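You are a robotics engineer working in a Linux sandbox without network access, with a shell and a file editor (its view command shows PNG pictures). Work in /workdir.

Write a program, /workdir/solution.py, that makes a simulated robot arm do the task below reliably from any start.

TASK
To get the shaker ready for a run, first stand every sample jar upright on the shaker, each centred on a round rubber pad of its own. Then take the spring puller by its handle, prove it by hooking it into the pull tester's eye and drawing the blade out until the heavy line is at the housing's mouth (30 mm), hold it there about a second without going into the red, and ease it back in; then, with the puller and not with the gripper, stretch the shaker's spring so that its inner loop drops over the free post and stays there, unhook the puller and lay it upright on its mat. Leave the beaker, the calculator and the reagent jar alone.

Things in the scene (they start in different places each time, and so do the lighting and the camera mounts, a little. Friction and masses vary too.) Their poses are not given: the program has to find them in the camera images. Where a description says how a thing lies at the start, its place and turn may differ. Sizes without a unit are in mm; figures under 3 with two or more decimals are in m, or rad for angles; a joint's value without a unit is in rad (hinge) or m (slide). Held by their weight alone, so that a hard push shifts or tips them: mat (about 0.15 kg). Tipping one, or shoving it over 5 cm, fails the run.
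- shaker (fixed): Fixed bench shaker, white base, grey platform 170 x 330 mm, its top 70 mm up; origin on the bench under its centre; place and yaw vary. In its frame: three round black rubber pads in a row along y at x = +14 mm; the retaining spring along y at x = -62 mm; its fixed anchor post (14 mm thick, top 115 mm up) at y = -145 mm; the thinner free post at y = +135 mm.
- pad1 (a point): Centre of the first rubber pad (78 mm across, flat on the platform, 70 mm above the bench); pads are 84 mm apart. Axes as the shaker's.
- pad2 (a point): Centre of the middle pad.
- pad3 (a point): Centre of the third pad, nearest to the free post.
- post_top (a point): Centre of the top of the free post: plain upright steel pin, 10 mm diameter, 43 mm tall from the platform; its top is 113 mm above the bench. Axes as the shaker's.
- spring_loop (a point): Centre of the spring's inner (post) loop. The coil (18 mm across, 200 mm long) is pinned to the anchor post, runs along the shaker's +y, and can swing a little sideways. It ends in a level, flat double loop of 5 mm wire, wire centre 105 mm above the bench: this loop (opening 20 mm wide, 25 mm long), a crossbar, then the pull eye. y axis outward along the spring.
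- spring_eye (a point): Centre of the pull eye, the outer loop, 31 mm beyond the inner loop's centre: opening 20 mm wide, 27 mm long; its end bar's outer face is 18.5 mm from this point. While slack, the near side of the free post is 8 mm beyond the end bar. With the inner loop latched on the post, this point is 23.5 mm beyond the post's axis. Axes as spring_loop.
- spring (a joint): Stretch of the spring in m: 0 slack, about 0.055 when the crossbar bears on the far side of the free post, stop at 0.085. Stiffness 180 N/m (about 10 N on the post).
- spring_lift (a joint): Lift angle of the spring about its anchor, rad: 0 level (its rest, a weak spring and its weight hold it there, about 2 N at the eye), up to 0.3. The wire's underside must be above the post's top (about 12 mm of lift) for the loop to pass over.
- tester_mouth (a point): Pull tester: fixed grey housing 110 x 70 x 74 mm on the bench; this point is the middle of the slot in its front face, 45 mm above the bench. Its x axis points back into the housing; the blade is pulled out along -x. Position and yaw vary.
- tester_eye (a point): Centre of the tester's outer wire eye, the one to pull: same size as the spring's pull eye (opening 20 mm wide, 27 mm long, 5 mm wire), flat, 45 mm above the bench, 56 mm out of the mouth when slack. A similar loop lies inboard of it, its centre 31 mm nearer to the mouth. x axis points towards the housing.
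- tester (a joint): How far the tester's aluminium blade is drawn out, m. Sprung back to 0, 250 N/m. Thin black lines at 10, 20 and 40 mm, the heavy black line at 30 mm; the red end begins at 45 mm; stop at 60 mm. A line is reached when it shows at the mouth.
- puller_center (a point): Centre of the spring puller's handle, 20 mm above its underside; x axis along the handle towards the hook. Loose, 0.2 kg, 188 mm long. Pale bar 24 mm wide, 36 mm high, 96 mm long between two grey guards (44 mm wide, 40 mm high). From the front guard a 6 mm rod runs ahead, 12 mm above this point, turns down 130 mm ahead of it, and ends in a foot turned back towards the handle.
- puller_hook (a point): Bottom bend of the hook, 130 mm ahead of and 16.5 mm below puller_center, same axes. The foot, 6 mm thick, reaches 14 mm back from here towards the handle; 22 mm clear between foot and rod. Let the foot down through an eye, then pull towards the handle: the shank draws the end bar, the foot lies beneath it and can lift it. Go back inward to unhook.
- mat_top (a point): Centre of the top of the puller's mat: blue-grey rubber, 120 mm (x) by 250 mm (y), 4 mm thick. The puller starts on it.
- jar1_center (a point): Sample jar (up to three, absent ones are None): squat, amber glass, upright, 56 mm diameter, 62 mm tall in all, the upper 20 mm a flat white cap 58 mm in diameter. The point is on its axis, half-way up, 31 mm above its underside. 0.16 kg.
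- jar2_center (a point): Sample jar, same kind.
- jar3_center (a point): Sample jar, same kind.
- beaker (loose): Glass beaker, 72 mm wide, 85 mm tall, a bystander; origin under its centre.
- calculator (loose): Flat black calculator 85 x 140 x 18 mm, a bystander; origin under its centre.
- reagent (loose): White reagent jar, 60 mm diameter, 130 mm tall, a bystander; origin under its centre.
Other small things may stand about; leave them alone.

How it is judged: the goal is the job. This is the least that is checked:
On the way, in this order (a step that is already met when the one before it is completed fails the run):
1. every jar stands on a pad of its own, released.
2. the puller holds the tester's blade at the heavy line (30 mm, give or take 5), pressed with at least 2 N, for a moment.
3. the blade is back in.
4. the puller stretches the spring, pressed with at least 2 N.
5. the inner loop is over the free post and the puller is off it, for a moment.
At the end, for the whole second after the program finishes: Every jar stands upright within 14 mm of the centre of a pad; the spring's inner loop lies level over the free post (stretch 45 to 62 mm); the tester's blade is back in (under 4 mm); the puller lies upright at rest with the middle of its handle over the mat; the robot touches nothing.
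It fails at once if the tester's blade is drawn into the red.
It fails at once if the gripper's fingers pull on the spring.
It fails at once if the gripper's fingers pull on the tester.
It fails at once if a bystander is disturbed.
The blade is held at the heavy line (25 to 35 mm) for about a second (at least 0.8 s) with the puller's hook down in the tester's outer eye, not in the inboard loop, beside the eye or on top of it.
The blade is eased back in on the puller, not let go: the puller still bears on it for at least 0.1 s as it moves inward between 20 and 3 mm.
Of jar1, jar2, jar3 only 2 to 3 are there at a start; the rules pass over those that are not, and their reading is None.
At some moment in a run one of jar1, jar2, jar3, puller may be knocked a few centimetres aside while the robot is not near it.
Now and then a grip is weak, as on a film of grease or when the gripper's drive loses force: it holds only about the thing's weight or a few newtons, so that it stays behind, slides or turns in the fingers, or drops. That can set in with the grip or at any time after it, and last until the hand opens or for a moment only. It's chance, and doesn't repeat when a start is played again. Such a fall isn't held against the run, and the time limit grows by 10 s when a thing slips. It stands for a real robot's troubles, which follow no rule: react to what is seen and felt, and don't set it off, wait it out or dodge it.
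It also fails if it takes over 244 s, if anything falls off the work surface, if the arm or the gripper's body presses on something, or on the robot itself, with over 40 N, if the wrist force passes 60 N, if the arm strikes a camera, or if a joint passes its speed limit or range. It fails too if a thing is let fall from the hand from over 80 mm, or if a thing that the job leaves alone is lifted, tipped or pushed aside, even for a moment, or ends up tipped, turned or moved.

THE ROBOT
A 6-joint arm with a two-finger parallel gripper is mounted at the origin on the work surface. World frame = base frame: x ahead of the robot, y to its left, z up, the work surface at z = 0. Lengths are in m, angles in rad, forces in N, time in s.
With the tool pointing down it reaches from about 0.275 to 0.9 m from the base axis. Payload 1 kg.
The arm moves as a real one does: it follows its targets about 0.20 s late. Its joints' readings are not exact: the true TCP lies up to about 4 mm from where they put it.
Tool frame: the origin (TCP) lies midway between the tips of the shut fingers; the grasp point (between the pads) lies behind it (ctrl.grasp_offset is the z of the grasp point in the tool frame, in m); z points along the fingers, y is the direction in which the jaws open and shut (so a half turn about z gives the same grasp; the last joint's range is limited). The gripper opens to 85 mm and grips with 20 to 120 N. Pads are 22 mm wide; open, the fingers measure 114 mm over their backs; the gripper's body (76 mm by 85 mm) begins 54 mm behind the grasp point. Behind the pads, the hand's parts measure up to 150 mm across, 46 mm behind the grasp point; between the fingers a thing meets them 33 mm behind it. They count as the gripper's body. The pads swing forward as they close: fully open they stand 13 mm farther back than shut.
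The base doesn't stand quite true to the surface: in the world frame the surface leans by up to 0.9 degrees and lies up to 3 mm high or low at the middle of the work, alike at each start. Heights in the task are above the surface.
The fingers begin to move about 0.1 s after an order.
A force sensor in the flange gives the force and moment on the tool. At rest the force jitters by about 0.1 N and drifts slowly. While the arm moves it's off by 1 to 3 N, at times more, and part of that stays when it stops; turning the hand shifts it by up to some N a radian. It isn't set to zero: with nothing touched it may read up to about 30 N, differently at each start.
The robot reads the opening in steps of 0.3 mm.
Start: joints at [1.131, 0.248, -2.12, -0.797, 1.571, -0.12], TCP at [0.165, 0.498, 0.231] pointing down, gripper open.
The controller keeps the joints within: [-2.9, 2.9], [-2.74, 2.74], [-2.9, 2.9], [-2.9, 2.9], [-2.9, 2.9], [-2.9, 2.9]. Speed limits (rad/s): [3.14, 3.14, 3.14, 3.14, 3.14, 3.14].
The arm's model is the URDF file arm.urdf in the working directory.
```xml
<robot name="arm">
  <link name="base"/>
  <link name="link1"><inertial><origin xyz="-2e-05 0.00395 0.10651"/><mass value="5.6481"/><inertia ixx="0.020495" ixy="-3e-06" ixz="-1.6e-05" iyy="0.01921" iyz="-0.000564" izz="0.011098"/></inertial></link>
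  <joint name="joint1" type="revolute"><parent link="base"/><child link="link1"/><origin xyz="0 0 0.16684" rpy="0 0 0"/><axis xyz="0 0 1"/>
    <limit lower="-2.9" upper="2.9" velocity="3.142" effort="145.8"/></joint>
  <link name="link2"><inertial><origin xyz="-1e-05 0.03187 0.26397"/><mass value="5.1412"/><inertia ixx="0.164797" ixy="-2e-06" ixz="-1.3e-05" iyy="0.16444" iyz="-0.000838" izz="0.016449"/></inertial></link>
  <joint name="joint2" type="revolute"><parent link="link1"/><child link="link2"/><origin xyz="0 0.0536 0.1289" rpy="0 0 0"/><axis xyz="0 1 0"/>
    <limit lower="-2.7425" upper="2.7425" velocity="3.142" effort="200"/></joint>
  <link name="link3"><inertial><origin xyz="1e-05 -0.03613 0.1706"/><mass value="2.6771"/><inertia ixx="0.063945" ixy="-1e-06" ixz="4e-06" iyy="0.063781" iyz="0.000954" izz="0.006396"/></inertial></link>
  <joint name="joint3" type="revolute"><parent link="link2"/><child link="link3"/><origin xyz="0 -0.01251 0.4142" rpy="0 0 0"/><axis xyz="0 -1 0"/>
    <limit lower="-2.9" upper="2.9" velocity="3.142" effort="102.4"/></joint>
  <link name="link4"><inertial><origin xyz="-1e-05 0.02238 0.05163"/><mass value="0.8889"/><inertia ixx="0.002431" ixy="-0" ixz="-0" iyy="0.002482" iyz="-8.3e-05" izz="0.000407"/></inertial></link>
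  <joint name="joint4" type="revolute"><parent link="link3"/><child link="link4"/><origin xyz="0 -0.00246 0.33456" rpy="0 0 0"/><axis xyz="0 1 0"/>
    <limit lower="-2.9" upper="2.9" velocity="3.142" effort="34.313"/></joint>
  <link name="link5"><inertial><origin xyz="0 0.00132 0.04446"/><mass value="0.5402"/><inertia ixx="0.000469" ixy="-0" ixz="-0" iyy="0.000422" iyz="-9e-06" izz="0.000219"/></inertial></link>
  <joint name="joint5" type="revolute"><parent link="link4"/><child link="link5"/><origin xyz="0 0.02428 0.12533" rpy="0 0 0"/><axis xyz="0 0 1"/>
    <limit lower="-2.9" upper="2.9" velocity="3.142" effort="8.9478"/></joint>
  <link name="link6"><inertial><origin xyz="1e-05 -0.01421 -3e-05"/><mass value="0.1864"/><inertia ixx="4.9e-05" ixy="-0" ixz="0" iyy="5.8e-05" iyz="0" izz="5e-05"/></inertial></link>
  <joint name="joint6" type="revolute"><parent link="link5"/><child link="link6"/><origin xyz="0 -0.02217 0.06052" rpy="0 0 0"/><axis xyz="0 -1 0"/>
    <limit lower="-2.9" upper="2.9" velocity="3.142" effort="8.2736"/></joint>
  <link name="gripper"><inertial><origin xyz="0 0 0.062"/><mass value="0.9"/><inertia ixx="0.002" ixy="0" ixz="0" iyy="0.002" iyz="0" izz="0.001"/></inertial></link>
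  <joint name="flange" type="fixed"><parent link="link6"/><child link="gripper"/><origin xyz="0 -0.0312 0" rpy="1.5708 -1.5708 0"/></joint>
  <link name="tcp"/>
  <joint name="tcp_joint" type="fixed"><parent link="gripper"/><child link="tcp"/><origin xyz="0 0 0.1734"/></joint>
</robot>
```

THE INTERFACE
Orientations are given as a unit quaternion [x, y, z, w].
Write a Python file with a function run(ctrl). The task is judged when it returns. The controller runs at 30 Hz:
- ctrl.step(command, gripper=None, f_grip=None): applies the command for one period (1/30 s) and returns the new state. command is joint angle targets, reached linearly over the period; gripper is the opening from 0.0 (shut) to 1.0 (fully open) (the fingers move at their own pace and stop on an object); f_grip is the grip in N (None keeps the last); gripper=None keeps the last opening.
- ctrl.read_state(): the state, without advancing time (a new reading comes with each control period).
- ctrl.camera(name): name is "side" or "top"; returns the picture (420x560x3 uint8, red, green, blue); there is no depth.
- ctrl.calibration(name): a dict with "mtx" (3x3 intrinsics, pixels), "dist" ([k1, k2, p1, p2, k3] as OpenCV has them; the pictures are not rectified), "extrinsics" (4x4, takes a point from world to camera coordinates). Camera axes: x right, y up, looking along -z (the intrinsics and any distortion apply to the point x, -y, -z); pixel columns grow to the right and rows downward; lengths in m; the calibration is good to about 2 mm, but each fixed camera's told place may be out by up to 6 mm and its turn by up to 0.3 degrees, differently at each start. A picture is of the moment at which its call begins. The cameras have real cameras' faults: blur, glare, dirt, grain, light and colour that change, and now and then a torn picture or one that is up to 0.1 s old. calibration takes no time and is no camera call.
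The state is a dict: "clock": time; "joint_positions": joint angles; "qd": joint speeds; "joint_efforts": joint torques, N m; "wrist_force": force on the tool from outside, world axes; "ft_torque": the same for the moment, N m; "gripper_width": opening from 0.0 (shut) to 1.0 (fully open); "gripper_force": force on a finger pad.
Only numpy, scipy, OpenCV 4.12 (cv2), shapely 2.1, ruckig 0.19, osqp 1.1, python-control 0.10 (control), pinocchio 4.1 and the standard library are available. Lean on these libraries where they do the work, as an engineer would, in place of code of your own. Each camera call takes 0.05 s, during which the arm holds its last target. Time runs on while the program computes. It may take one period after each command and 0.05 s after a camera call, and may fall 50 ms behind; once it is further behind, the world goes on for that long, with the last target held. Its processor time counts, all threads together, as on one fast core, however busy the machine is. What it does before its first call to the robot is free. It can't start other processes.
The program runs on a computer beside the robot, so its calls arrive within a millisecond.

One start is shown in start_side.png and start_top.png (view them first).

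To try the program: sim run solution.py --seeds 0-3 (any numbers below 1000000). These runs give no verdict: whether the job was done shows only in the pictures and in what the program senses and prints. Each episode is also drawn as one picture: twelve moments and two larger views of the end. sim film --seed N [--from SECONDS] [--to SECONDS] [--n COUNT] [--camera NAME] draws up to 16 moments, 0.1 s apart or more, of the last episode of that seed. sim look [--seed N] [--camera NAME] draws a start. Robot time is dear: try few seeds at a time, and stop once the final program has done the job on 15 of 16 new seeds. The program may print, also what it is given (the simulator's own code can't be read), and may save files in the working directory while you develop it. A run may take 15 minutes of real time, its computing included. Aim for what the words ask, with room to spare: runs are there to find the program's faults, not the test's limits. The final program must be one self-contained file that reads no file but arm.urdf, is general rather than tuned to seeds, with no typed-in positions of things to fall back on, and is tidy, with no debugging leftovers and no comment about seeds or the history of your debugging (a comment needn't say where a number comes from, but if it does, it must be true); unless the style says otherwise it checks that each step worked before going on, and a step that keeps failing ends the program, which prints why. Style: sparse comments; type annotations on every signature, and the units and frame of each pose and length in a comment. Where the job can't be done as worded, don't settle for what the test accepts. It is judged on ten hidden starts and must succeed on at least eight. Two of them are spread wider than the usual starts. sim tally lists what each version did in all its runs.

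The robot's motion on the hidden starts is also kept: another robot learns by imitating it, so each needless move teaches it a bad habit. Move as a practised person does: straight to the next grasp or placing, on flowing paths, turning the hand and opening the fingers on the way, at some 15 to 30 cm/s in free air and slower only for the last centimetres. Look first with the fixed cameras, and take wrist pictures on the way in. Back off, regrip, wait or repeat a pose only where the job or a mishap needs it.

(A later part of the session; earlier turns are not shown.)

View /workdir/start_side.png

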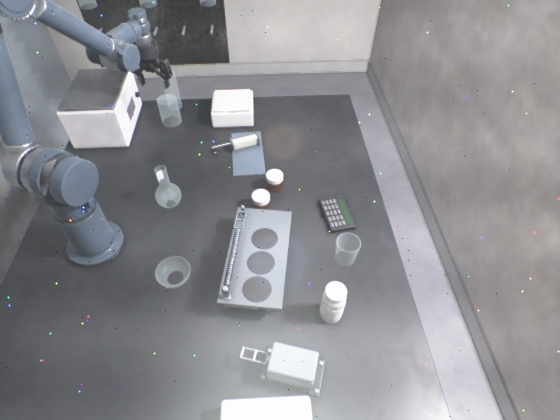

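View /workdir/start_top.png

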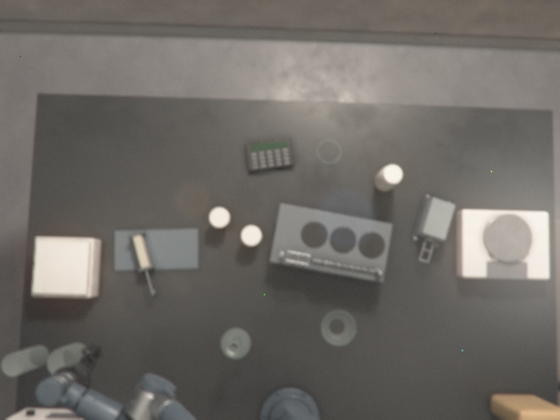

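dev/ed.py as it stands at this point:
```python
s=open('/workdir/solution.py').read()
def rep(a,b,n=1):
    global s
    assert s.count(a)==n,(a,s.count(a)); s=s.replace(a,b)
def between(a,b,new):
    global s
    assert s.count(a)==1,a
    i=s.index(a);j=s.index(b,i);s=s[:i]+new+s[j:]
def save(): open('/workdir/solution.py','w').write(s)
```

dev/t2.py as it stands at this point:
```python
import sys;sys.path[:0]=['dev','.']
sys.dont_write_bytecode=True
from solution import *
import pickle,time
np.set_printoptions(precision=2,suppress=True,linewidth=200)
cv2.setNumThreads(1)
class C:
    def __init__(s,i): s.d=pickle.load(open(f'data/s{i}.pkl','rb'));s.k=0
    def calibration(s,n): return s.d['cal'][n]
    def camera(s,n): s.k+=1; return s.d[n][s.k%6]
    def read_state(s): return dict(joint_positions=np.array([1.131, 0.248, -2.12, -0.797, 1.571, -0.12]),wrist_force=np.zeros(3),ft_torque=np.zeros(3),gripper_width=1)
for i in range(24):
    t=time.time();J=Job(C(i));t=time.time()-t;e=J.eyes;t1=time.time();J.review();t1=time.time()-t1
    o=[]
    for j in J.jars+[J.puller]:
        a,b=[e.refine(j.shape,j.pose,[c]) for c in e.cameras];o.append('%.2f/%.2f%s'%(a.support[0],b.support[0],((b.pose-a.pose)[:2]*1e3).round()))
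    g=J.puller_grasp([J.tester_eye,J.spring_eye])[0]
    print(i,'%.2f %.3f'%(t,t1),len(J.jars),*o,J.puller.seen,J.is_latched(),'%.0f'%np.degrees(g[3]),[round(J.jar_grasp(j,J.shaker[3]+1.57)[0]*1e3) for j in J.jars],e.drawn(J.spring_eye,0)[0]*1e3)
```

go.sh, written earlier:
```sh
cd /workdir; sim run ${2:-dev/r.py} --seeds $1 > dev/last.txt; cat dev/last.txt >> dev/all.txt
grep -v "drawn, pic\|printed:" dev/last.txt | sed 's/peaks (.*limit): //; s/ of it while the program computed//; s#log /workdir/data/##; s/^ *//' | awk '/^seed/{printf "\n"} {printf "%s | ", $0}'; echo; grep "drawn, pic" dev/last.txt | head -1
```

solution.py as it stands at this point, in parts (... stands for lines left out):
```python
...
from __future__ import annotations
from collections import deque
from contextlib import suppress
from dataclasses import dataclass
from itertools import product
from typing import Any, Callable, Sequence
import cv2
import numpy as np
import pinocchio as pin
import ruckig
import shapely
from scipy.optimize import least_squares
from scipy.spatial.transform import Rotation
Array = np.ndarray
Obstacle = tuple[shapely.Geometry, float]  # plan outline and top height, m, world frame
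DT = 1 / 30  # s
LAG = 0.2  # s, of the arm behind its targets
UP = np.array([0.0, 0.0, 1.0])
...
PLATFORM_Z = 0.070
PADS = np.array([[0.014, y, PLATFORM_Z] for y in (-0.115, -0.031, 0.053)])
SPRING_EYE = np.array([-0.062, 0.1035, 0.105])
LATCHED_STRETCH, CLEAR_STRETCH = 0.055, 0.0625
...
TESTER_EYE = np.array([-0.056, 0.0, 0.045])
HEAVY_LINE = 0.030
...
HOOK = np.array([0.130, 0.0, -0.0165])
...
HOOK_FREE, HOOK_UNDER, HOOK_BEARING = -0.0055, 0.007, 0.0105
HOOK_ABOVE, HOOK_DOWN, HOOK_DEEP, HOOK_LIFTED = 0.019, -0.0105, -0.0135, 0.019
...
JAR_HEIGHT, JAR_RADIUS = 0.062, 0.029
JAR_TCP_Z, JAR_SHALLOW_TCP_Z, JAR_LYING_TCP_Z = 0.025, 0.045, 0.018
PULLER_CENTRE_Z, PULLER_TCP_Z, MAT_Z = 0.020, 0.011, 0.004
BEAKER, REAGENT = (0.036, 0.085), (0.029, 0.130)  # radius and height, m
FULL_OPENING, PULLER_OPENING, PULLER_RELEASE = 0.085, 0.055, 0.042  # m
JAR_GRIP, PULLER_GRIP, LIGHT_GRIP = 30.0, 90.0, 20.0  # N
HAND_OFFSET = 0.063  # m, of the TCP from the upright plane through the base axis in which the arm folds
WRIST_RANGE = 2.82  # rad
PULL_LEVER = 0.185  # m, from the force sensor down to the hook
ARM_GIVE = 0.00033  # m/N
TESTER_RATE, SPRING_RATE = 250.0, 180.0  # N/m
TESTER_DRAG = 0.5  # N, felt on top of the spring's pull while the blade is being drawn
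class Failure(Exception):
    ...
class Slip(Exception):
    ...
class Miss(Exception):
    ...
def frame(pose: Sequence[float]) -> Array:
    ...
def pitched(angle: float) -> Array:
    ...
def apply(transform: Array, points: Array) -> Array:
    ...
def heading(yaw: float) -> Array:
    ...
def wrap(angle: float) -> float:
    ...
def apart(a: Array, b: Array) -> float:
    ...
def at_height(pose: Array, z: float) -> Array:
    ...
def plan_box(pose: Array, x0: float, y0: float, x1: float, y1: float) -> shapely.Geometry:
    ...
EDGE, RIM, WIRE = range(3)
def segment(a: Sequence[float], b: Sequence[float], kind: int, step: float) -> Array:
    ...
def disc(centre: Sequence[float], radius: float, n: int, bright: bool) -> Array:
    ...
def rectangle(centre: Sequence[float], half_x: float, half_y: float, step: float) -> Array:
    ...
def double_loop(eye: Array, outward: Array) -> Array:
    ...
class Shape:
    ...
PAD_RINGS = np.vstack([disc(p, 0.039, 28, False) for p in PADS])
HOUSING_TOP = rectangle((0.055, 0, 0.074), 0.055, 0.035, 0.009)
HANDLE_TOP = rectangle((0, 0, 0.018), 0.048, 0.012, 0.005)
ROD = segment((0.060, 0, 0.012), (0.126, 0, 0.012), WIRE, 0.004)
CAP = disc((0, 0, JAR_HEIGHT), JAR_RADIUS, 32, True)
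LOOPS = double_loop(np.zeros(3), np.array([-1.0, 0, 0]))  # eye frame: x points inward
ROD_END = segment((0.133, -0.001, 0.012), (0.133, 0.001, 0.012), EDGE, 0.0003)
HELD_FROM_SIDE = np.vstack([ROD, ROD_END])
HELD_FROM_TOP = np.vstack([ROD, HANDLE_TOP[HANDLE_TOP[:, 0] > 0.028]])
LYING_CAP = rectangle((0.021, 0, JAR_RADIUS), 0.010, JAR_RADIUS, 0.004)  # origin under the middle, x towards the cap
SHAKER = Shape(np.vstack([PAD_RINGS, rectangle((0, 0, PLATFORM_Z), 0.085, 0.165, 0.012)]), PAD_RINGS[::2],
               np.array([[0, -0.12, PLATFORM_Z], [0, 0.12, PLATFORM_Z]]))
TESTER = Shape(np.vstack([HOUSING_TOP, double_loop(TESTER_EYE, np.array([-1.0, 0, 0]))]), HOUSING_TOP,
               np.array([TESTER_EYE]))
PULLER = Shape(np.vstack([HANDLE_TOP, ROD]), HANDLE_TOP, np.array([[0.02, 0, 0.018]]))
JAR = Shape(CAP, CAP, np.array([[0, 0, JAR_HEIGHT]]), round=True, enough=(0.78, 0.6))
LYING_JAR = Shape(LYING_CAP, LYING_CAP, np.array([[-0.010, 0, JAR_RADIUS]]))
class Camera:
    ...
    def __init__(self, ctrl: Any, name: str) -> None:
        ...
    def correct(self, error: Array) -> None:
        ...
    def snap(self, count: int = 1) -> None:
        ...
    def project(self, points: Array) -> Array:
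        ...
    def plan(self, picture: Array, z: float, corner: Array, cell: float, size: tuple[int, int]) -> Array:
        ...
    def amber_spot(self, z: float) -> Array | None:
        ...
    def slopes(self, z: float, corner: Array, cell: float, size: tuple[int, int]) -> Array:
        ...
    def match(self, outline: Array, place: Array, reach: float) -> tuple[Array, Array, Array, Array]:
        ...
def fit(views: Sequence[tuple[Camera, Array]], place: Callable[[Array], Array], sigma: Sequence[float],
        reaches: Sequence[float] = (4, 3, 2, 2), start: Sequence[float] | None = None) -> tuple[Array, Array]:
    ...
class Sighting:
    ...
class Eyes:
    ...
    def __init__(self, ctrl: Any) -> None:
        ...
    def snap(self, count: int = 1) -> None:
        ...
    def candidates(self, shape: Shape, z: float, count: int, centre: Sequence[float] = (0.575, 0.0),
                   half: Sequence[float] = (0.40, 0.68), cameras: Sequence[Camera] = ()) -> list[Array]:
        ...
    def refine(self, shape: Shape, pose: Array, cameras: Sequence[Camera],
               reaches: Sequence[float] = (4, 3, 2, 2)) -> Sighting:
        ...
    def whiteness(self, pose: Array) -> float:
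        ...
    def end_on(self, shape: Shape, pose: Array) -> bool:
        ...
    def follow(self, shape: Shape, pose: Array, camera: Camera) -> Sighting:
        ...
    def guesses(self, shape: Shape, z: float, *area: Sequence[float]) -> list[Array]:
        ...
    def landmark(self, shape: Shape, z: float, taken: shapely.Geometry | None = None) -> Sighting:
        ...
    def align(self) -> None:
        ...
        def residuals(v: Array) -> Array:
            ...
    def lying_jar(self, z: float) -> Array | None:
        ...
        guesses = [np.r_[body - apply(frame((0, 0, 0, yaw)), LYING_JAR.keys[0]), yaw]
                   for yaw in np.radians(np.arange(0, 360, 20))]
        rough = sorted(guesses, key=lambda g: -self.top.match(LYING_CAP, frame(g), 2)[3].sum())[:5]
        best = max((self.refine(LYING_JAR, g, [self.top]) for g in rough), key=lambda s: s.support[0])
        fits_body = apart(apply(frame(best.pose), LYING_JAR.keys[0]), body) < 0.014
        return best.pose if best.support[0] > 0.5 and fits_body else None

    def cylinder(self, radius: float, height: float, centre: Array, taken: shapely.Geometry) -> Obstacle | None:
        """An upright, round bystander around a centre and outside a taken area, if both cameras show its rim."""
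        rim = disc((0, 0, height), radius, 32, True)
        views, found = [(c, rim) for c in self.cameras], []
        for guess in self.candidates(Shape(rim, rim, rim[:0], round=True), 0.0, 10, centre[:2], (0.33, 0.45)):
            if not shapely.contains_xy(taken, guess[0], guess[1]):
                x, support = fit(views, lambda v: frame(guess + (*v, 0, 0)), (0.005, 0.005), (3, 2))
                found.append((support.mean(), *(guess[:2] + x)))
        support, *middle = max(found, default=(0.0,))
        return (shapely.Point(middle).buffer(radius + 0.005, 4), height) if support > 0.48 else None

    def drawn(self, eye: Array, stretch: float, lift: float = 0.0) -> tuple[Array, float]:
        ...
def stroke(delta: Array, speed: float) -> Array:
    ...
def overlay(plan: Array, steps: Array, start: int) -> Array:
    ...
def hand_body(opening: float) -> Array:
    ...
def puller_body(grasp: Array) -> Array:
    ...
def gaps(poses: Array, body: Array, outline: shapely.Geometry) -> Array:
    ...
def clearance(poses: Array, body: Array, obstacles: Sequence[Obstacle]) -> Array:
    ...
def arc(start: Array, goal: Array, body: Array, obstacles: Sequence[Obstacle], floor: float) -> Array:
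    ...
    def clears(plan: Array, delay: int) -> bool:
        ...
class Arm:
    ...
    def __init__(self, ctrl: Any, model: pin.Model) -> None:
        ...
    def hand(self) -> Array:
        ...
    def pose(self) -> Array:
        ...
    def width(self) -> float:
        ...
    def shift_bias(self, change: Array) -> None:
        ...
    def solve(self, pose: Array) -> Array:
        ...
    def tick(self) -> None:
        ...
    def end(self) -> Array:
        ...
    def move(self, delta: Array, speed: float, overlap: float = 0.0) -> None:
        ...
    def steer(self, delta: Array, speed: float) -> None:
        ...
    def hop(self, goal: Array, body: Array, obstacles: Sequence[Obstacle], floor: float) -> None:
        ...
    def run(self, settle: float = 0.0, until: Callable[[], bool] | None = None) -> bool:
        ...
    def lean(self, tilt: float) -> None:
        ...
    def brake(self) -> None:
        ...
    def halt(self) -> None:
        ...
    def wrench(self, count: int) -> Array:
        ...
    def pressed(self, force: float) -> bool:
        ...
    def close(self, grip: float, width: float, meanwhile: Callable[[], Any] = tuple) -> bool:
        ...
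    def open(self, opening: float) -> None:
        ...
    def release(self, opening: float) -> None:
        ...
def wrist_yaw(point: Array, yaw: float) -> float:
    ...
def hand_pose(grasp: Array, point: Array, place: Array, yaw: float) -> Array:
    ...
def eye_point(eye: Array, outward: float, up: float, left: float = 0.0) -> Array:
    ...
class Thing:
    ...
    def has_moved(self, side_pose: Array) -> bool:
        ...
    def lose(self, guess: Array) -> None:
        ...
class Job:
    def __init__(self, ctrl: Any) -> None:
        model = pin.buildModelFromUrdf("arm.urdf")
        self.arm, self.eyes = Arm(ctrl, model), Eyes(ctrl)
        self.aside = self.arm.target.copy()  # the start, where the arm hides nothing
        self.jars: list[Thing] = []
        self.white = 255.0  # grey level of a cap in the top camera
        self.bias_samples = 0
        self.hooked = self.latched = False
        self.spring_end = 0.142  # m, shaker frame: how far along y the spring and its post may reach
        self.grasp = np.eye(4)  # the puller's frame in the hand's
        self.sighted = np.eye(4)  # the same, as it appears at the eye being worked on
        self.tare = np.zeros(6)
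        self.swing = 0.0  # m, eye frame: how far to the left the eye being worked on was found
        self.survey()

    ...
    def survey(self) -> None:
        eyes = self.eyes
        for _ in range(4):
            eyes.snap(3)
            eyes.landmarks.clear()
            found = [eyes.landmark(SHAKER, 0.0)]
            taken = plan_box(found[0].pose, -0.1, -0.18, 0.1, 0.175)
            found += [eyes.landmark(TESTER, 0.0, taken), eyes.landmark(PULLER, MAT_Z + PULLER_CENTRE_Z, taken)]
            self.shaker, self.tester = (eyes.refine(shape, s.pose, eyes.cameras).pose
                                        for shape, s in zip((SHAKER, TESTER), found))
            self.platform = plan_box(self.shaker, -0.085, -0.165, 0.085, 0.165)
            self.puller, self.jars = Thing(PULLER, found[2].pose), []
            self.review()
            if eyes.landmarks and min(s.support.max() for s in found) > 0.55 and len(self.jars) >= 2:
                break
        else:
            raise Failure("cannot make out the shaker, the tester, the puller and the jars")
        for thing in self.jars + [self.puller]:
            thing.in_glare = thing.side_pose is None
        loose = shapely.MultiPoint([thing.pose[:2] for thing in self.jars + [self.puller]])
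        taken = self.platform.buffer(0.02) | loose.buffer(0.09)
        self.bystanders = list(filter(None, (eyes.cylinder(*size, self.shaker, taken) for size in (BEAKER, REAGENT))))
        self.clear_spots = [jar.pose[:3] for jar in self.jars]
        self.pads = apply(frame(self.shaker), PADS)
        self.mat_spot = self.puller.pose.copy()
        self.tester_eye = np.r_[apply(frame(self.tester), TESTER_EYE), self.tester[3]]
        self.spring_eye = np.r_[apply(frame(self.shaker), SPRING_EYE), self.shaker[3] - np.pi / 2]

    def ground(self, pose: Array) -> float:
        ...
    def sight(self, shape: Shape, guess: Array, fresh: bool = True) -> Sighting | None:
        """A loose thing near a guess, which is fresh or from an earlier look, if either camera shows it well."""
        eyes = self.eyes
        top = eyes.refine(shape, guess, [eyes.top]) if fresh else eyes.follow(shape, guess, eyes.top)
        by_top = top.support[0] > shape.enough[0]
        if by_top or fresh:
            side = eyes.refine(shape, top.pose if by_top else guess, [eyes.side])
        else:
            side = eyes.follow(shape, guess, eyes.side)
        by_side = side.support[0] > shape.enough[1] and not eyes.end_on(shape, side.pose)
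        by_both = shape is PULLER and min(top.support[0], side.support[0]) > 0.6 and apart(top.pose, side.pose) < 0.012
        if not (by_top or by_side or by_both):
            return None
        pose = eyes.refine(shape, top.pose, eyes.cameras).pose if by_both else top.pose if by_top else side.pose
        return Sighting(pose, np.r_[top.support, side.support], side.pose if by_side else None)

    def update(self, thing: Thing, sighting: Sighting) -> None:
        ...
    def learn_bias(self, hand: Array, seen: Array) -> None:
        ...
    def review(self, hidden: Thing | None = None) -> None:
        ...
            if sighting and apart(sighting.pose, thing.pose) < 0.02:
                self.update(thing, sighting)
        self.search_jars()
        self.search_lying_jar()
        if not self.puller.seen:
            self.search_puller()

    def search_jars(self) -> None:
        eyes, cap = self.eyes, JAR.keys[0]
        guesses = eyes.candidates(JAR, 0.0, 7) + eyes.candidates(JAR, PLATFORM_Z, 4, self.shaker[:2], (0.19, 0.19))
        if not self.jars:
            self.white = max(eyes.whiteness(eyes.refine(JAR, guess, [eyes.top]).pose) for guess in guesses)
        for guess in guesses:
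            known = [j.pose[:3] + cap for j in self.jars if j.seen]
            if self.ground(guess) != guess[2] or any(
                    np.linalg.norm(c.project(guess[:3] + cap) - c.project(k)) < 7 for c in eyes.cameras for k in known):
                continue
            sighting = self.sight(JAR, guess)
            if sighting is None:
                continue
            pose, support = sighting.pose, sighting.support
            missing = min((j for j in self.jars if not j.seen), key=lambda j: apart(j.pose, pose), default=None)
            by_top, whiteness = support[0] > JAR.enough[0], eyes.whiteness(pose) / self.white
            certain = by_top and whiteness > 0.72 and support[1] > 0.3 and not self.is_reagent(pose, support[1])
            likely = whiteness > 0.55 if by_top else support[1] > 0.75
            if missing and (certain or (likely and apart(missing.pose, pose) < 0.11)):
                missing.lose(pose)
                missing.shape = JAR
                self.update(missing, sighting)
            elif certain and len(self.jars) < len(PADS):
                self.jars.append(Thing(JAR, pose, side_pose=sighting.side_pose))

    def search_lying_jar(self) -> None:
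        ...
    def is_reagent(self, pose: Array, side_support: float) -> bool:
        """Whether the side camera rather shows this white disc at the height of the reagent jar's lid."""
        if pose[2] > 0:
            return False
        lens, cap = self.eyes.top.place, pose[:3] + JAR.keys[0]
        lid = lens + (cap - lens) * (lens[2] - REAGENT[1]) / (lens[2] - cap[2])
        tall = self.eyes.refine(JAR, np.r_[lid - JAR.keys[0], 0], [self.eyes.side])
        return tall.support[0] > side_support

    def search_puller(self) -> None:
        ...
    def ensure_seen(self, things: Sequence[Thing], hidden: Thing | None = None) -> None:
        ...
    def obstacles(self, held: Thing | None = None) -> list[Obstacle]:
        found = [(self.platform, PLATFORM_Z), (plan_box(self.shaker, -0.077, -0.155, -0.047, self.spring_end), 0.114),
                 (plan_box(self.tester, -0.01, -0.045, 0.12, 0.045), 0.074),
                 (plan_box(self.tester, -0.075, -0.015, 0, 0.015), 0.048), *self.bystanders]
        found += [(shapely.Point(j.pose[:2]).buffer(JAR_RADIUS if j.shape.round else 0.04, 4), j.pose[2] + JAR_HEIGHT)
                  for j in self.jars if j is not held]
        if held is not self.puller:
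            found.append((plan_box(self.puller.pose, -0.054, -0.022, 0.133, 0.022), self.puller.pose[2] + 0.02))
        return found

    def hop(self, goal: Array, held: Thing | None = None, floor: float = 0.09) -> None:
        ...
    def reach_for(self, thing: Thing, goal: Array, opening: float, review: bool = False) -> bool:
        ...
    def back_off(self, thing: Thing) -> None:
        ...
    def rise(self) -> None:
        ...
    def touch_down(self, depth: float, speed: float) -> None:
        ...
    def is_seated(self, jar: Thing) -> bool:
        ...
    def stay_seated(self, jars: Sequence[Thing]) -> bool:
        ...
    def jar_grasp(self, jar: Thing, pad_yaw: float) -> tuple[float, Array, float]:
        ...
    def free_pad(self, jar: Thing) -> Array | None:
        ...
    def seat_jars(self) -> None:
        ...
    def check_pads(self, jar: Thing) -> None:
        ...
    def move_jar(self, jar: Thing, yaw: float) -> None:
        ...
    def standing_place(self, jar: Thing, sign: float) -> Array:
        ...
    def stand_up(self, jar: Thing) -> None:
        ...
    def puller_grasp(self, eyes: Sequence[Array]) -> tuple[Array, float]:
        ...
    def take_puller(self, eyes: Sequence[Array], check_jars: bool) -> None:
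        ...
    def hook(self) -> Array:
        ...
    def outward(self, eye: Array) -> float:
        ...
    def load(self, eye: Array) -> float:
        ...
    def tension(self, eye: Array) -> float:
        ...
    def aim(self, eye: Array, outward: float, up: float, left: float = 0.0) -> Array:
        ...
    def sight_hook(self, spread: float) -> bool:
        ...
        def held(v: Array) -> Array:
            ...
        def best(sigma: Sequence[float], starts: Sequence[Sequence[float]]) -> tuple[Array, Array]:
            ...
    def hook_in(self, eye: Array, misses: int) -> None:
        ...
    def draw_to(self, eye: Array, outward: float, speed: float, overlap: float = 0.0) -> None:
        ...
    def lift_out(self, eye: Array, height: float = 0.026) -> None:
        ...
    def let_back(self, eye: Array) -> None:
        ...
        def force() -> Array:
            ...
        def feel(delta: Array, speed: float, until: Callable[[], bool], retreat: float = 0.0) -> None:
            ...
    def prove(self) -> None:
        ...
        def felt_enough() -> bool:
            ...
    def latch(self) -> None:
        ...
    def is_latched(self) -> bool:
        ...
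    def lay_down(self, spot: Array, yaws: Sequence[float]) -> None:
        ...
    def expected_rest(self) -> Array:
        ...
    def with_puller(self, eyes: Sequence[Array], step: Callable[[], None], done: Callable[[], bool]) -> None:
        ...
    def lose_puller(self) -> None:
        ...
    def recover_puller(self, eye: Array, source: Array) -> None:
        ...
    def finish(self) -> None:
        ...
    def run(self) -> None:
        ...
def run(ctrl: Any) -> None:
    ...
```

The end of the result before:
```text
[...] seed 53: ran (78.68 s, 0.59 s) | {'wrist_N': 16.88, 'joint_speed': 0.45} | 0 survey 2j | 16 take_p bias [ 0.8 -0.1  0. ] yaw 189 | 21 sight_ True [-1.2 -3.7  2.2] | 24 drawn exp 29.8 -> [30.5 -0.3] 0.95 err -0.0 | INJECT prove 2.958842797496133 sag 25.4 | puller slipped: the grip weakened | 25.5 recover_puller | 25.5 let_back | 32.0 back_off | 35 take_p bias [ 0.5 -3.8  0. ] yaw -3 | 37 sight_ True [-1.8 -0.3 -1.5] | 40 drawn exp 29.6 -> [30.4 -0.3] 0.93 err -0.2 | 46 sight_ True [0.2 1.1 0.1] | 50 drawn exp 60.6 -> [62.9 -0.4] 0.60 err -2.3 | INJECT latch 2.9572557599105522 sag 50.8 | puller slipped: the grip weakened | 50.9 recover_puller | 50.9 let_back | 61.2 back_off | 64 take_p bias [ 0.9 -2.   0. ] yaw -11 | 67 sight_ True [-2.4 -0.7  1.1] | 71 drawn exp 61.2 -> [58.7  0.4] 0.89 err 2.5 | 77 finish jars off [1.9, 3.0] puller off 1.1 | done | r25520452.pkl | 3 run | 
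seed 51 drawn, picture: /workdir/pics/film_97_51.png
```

```bash
cd /workdir && python3 - <<'EOF'
import ast,re
src=open('solution.py').read();t=ast.parse(src)
for n in ast.walk(t):
    if isinstance(n,ast.FunctionDef):
        if n.returns is None or any(a.annotation is None and a.arg!='self' for a in n.args.args+n.args.kwonlyargs+([n.args.vararg] if n.args.vararg else [])): print('ann',n.name)
names=set(re.findall(r'[A-Za-z_]\w*',src))
defs={n.name for n in ast.walk(t) if isinstance(n,(ast.FunctionDef,ast.ClassDef))}|{n.id for n in ast.walk(t) if isinstance(n,ast.Name) and isinstance(n.ctx,ast.Store)}|{n.attr for n in ast.walk(t) if isinstance(n,ast.Attribute) and isinstance(n.ctx,ast.Store)}|{a.asname or a.name for n in ast.walk(t) if isinstance(n,(ast.Import,ast.ImportFrom)) for a in n.names}
print([d for d in defs if len(re.findall(r'\b'+re.escape(d)+r'\b',src))==1])
EOF
awk 'length>120{print FNR}' solution.py; grep -n -i "seed\|debug\|todo" solution.py; grep -n "#" solution.py | wc -l; ls
```

```bash
cd /workdir && sim run solution.py --seeds 100-107 > dev/final1.txt; grep -v "drawn, pic\|printed:" dev/final1.txt | sed 's/peaks (.*limit): //; s/ of it while the program computed//; s/^ *//' | awk '/^seed/{printf "\n"} {printf "%s | ", $0}'; grep "drawn, pic" dev/final1.txt; sim tally | tail -3
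```

```text
['current_position', 'annotations', 'target_position', 'max_jerk', 'max_acceleration', 'max_velocity']
60
arm.urdf
data
dev
pics
solution.py
start_side.png
start_top.png
```

```text

seed 100: ran (42.99 s, 0.54 s) | {'wrist_N': 12.0, 'joint_speed': 0.44} | done | 
seed 101: ran (56.77 s, 0.52 s) | {'wrist_N': 11.96, 'joint_speed': 0.54} | done | 
seed 102: ran (48.09 s, 0.49 s) | {'wrist_N': 14.53, 'joint_speed': 0.48} | puller slipped: the grip weakened | done | 
seed 103: ran (55.93 s, 0.51 s) | {'wrist_N': 14.76, 'joint_speed': 0.42} | done | 
seed 104: ran (48.37 s, 0.47 s) | {'wrist_N': 13.76, 'joint_speed': 0.44} | done | 
seed 105: ran (47.03 s, 0.52 s) | {'wrist_N': 12.15, 'joint_speed': 0.45} | done | 
seed 106: ran (112.92 s, 0.5 s) | {'wrist_N': 12.0, 'joint_speed': 0.54} | a jar lies on its side | jar slipped: the grip weakened | stopped: the jars will not stay on their pads | 
seed 107: ran (41.97 s, 0.45 s) | {'wrist_N': 12.18, 'joint_speed': 0.45} | done | 8 run | seed 100 drawn, picture: /workdir/pics/film_105_100.png
seed 101 drawn, picture: /workdir/pics/film_105_101.png
seed 102 drawn, picture: /workdir/pics/film_105_102.png
seed 103 drawn, picture: /workdir/pics/film_105_103.png
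seed 104 drawn, picture: /workdir/pics/film_105_104.png
seed 105 drawn, picture: /workdir/pics/film_105_105.png
seed 106 drawn, picture: /workdir/pics/film_105_106.png
seed 107 drawn, picture: /workdir/pics/film_105_107.png
version 11, dev/i3.py: 3 runs, on seeds 48-50; peak wrist force 19 N, highest fall 1 mm, largest shift of a thing to be left alone 0 mm
version 12, dev/i3.py: 3 runs, on seeds 51-53; peak wrist force 26 N, highest fall 27 mm, largest shift of a thing to be left alone 21 mm
version 13, solution.py as it stands: 8 runs, on seeds 100-107; peak wrist force 15 N, highest fall 19 mm, largest shift of a thing to be left alone 9 mm
```

View /workdir/pics/film_105_106.png

View /workdir/pics/film_97_51.png

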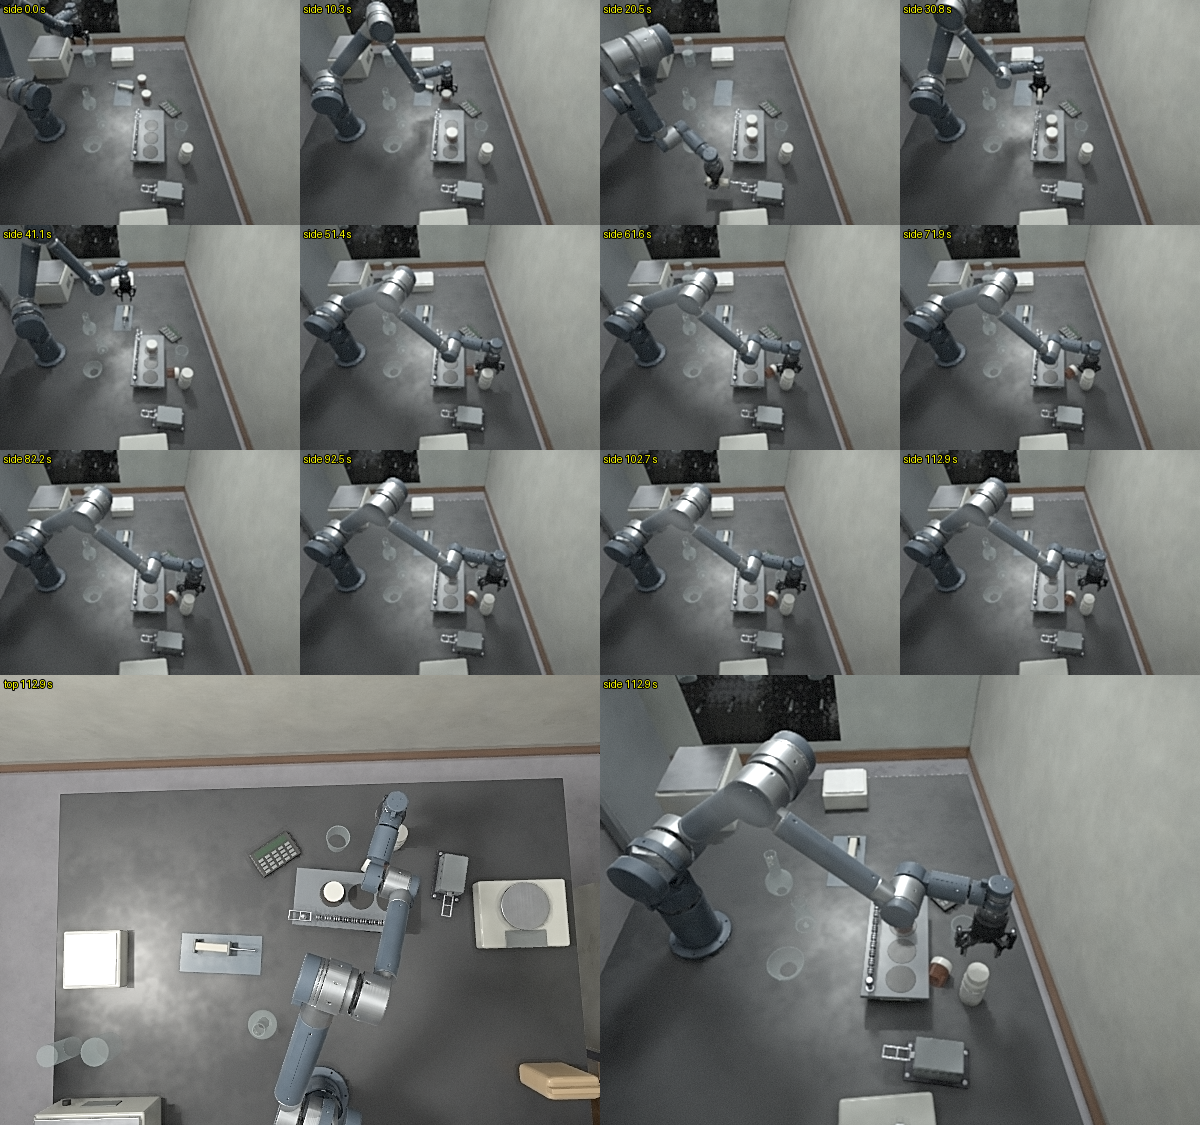

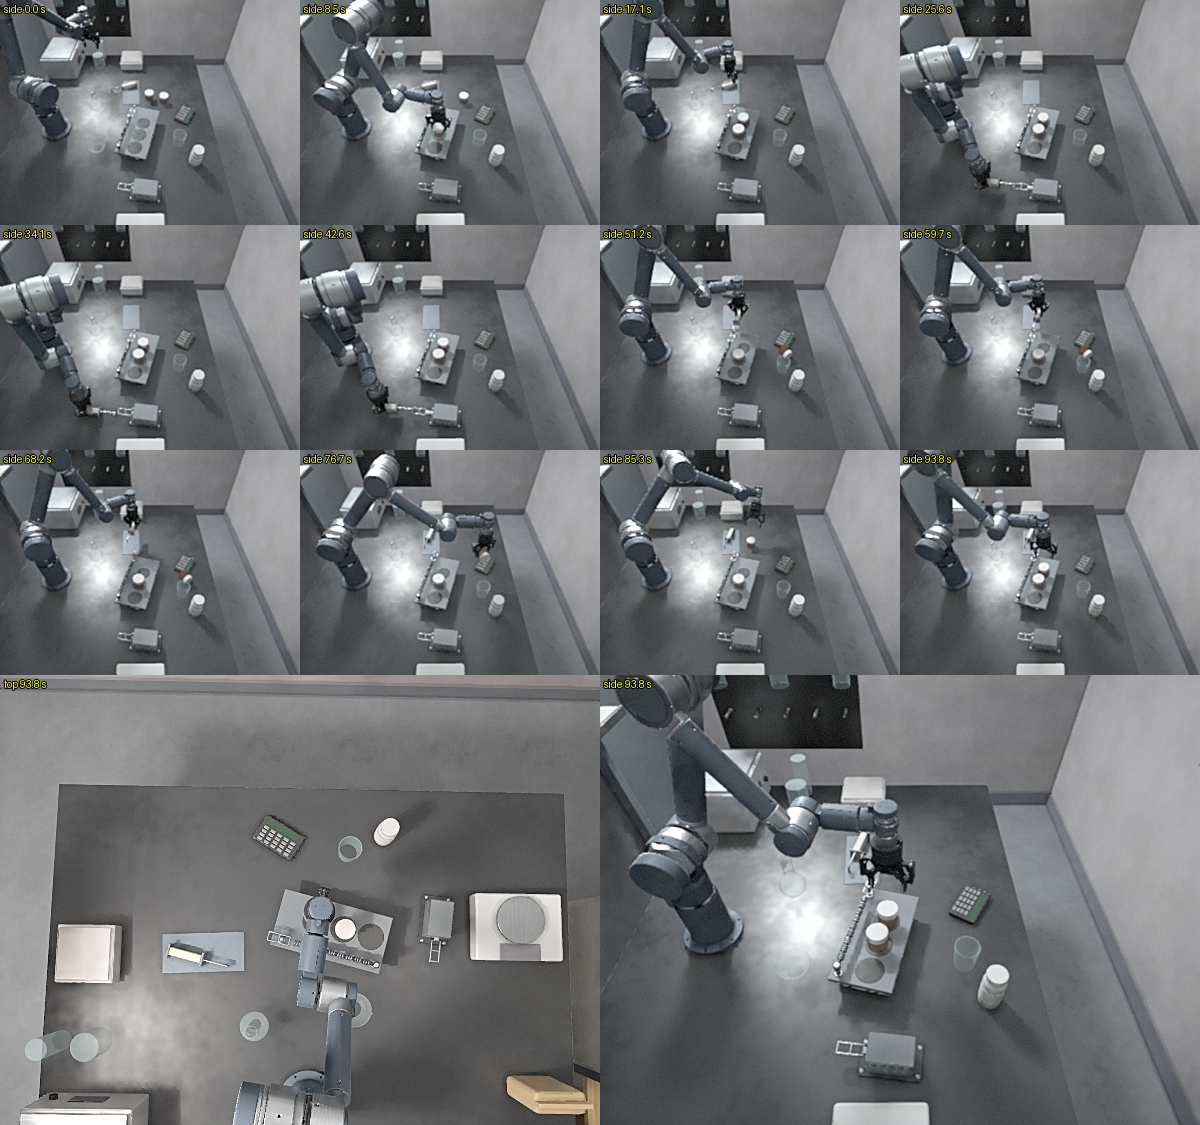

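```bash
cd /workdir && sim film --seed 106 --from 30.5 --to 41 --n 16 --camera side; sim film --seed 106 --from 42 --to 57 --n 16 --camera side;  sim film --seed 51 --from 42.5 --to 50 --n 16 --camera side
```

```text
picture: /workdir/pics/part_8_106.png
picture: /workdir/pics/part_9_106.png
picture: /workdir/pics/part_10_51.png
```

View /workdir/pics/part_8_106.png

View /workdir/pics/part_9_106.png

View /workdir/pics/part_10_51.png

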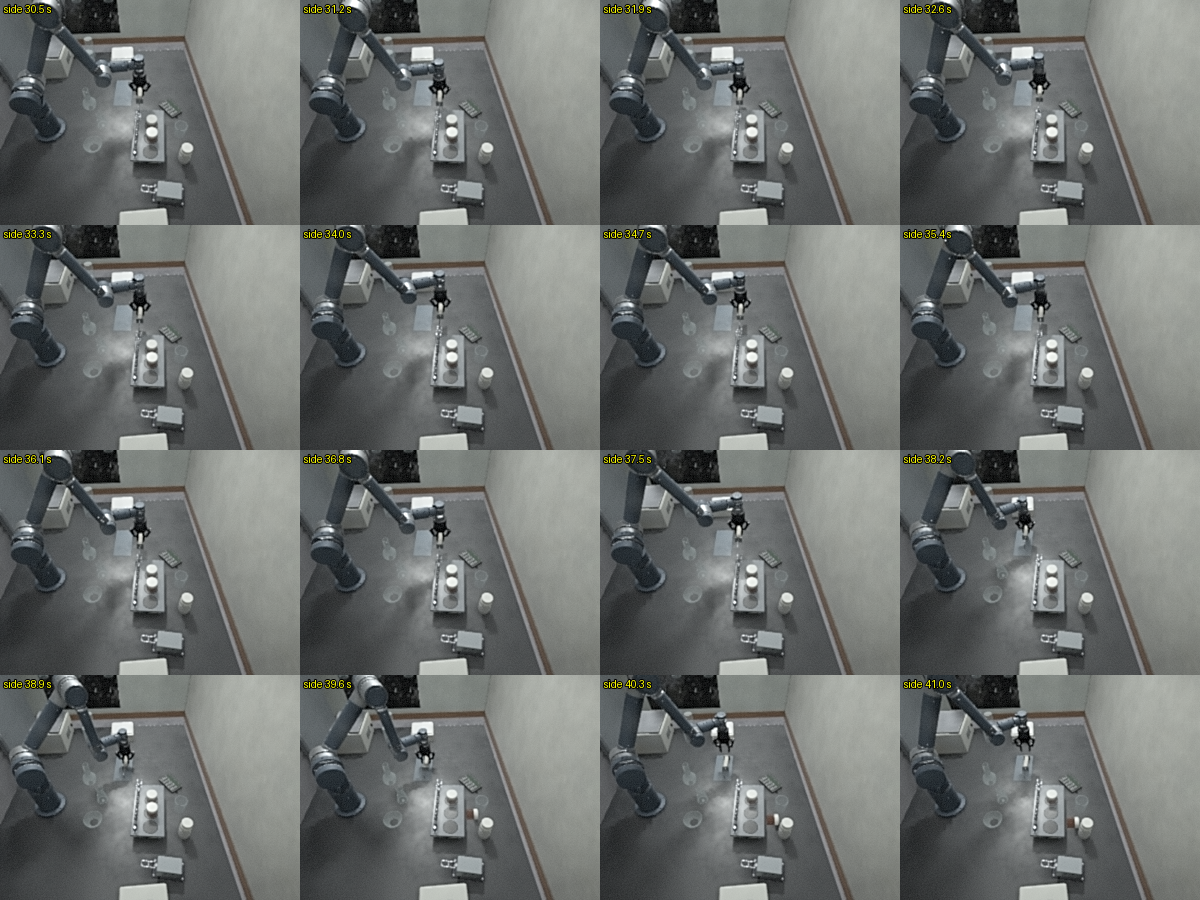

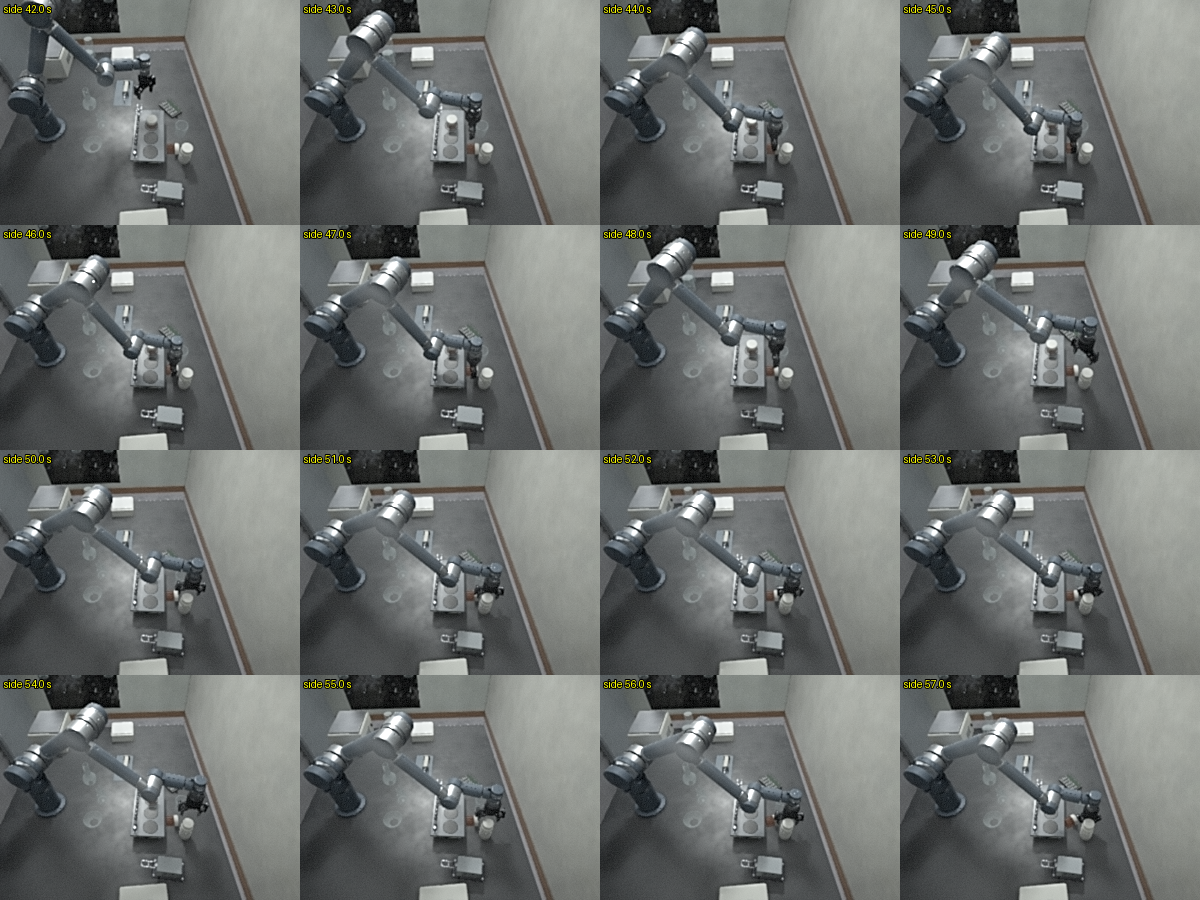

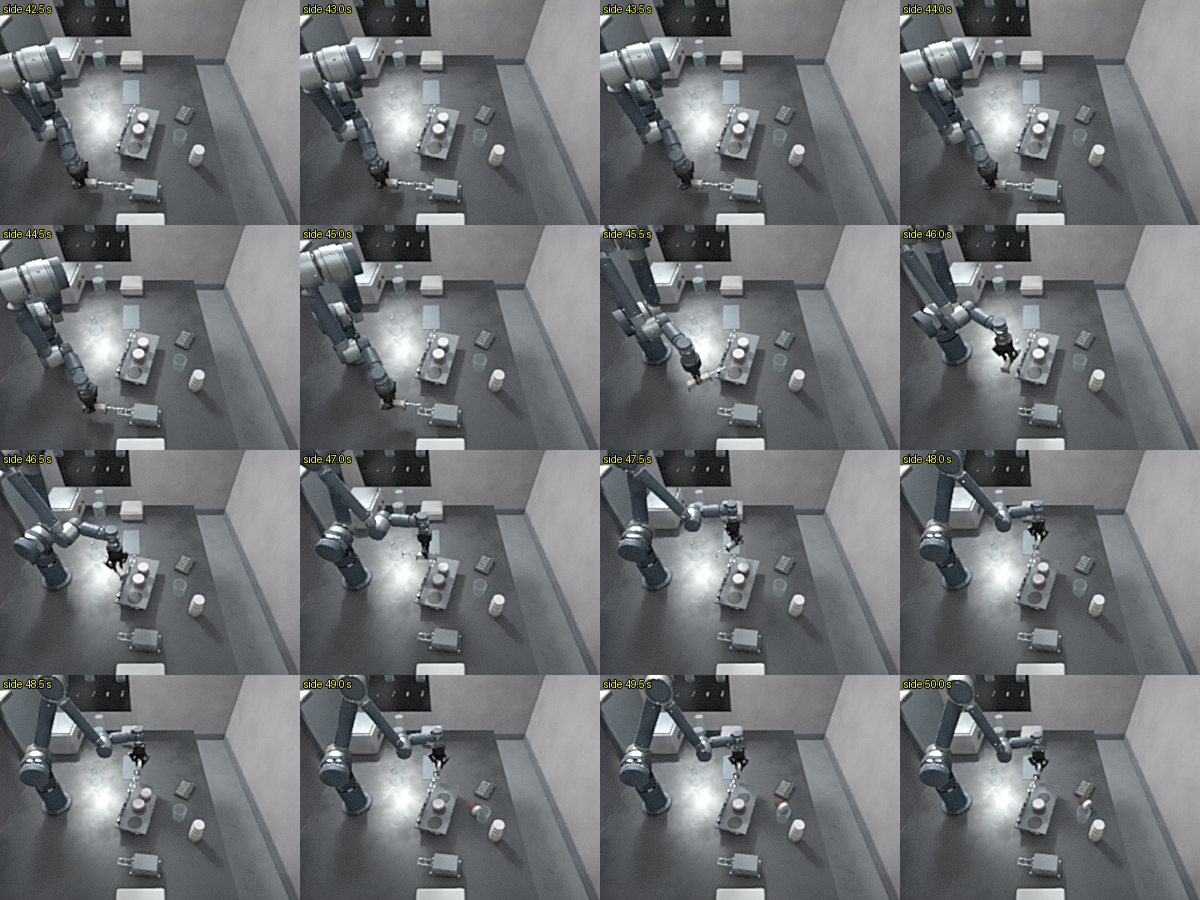

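```bash
cd /workdir && cat > dev/e.py <<'EOF'
import sys; sys.path.insert(0,'dev')
from ed import *
rep('''taken: shapely.Geometry) -> Obstacle | None:
        """An upright, round bystander around a centre and outside a taken area, if both cameras show its rim."""''','''taken: shapely.Geometry) -> Array | None:
        """The middle of the rim of a round bystander, sought around a centre and outside a taken area."""''')
rep('''        return (shapely.Point(middle).buffer(radius + 0.005, 4), height) if support > 0.48 else None''','''        return np.r_[middle, height] if support > 0.48 else None''')
rep('''        self.bystanders = list(filter(None, (eyes.cylinder(*size, self.shaker, taken) for size in (BEAKER, REAGENT))))
''','''        for radius, height in (BEAKER, REAGENT):
            rim = eyes.cylinder(radius, height, self.shaker, taken)
            if rim is not None:
                self.bystanders.append((rim, radius))
''')
rep('''        self.jars: list[Thing] = []
''','''        self.jars: list[Thing] = []
        self.bystanders: list[tuple[Array, float]] = []  # middle of the rim, and radius
''')
rep(''', 0.048), *self.bystanders]
''',''', 0.048)]
        found += [(shapely.Point(rim[:2]).buffer(radius + 0.005, 4), rim[2]) for rim, radius in self.bystanders]
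''')
rep('''            known = [j.pose[:3] + cap for j in self.jars if j.seen]
            if self.ground(guess) != guess[2] or any(
                    np.linalg.norm(c.project(guess[:3] + cap) - c.project(k)) < 7 for c in eyes.cameras for k in known):
                continue
            sighting = self.sight(JAR, guess)
            if sighting is None:
                continue
''','''            if self.ground(guess) != guess[2] or self.is_accounted_for(guess):
                continue
            sighting = self.sight(JAR, guess)
            if sighting is None or self.is_accounted_for(sighting.pose):
                continue
''')
rep("        eyes, cap = self.eyes, JAR.keys[0]\n","        eyes = self.eyes\n")
rep('''    def search_jars(self)''','''    def is_accounted_for(self, pose: Array) -> bool:
        """Whether a supposed jar's cap is, in either camera, in line with a round top that is already known."""
        cap = JAR.keys[0]
        known = [j.pose[:3] + cap for j in self.jars if j.seen] + [rim for rim, _ in self.bystanders]
        return any(np.linalg.norm(camera.project(pose[:3] + cap) - camera.project(top)) < 7
                   for camera in self.eyes.cameras for top in known)

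    def search_jars(self)''')
rep('''            certain = by_top and whiteness > 0.72 and support[1] > 0.3 and not self.is_reagent(pose, support[1])
''','''            if by_top and self.is_reagent(pose, support[1]):
                continue
            certain = by_top and whiteness > 0.72 and support[1] > 0.3
''')
rep("        return tall.support[0] > side_support\n","        return tall.support[0] > max(side_support, 0.3)\n")
save()
EOF
python3 dev/e.py && python3 dev/t2.py | awk '{printf "%s:%s ", $1,$4}'; echo; sh dev/go.sh 106; sim tally | tail -2
```

```text
0:3 1:2 2:3 3:3 4:3 5:3 6:2 7:3 8:3 9:3 10:3 11:3 12:3 13:3 14:3 15:2 16:3 17:3 18:3 19:3 20:2 21:3 22:2 23:3 

seed 106: ran (64.44 s, 0.62 s) | {'wrist_N': 12.63, 'joint_speed': 0.54} | 0 survey 2j | 16 take_p bias [3.2 0.  0. ] yaw 157 | 21 sight_ True [-1.2  1.6  2.8] | 24 drawn exp 29.9 -> [28.8 -0. ] 0.94 err 1.7 | 30 sight_ True [-0.1 -0.6  1.9] | 34 drawn exp 60.7 -> [59.9 -0.5] 0.58 err 0.8 | a jar lies on its side | 56.5 back_off | 63 finish jars off [1.5, 0.3] puller off 0.7 | done | r25899425.pkl | 1 run | 
seed 106 drawn, picture: /workdir/pics/film_106_106.png
version 13, solution.py: 8 runs, on seeds 100-107; peak wrist force 15 N, highest fall 19 mm, largest shift of a thing to be left alone 9 mm
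The program as it stands hasn't run.
```

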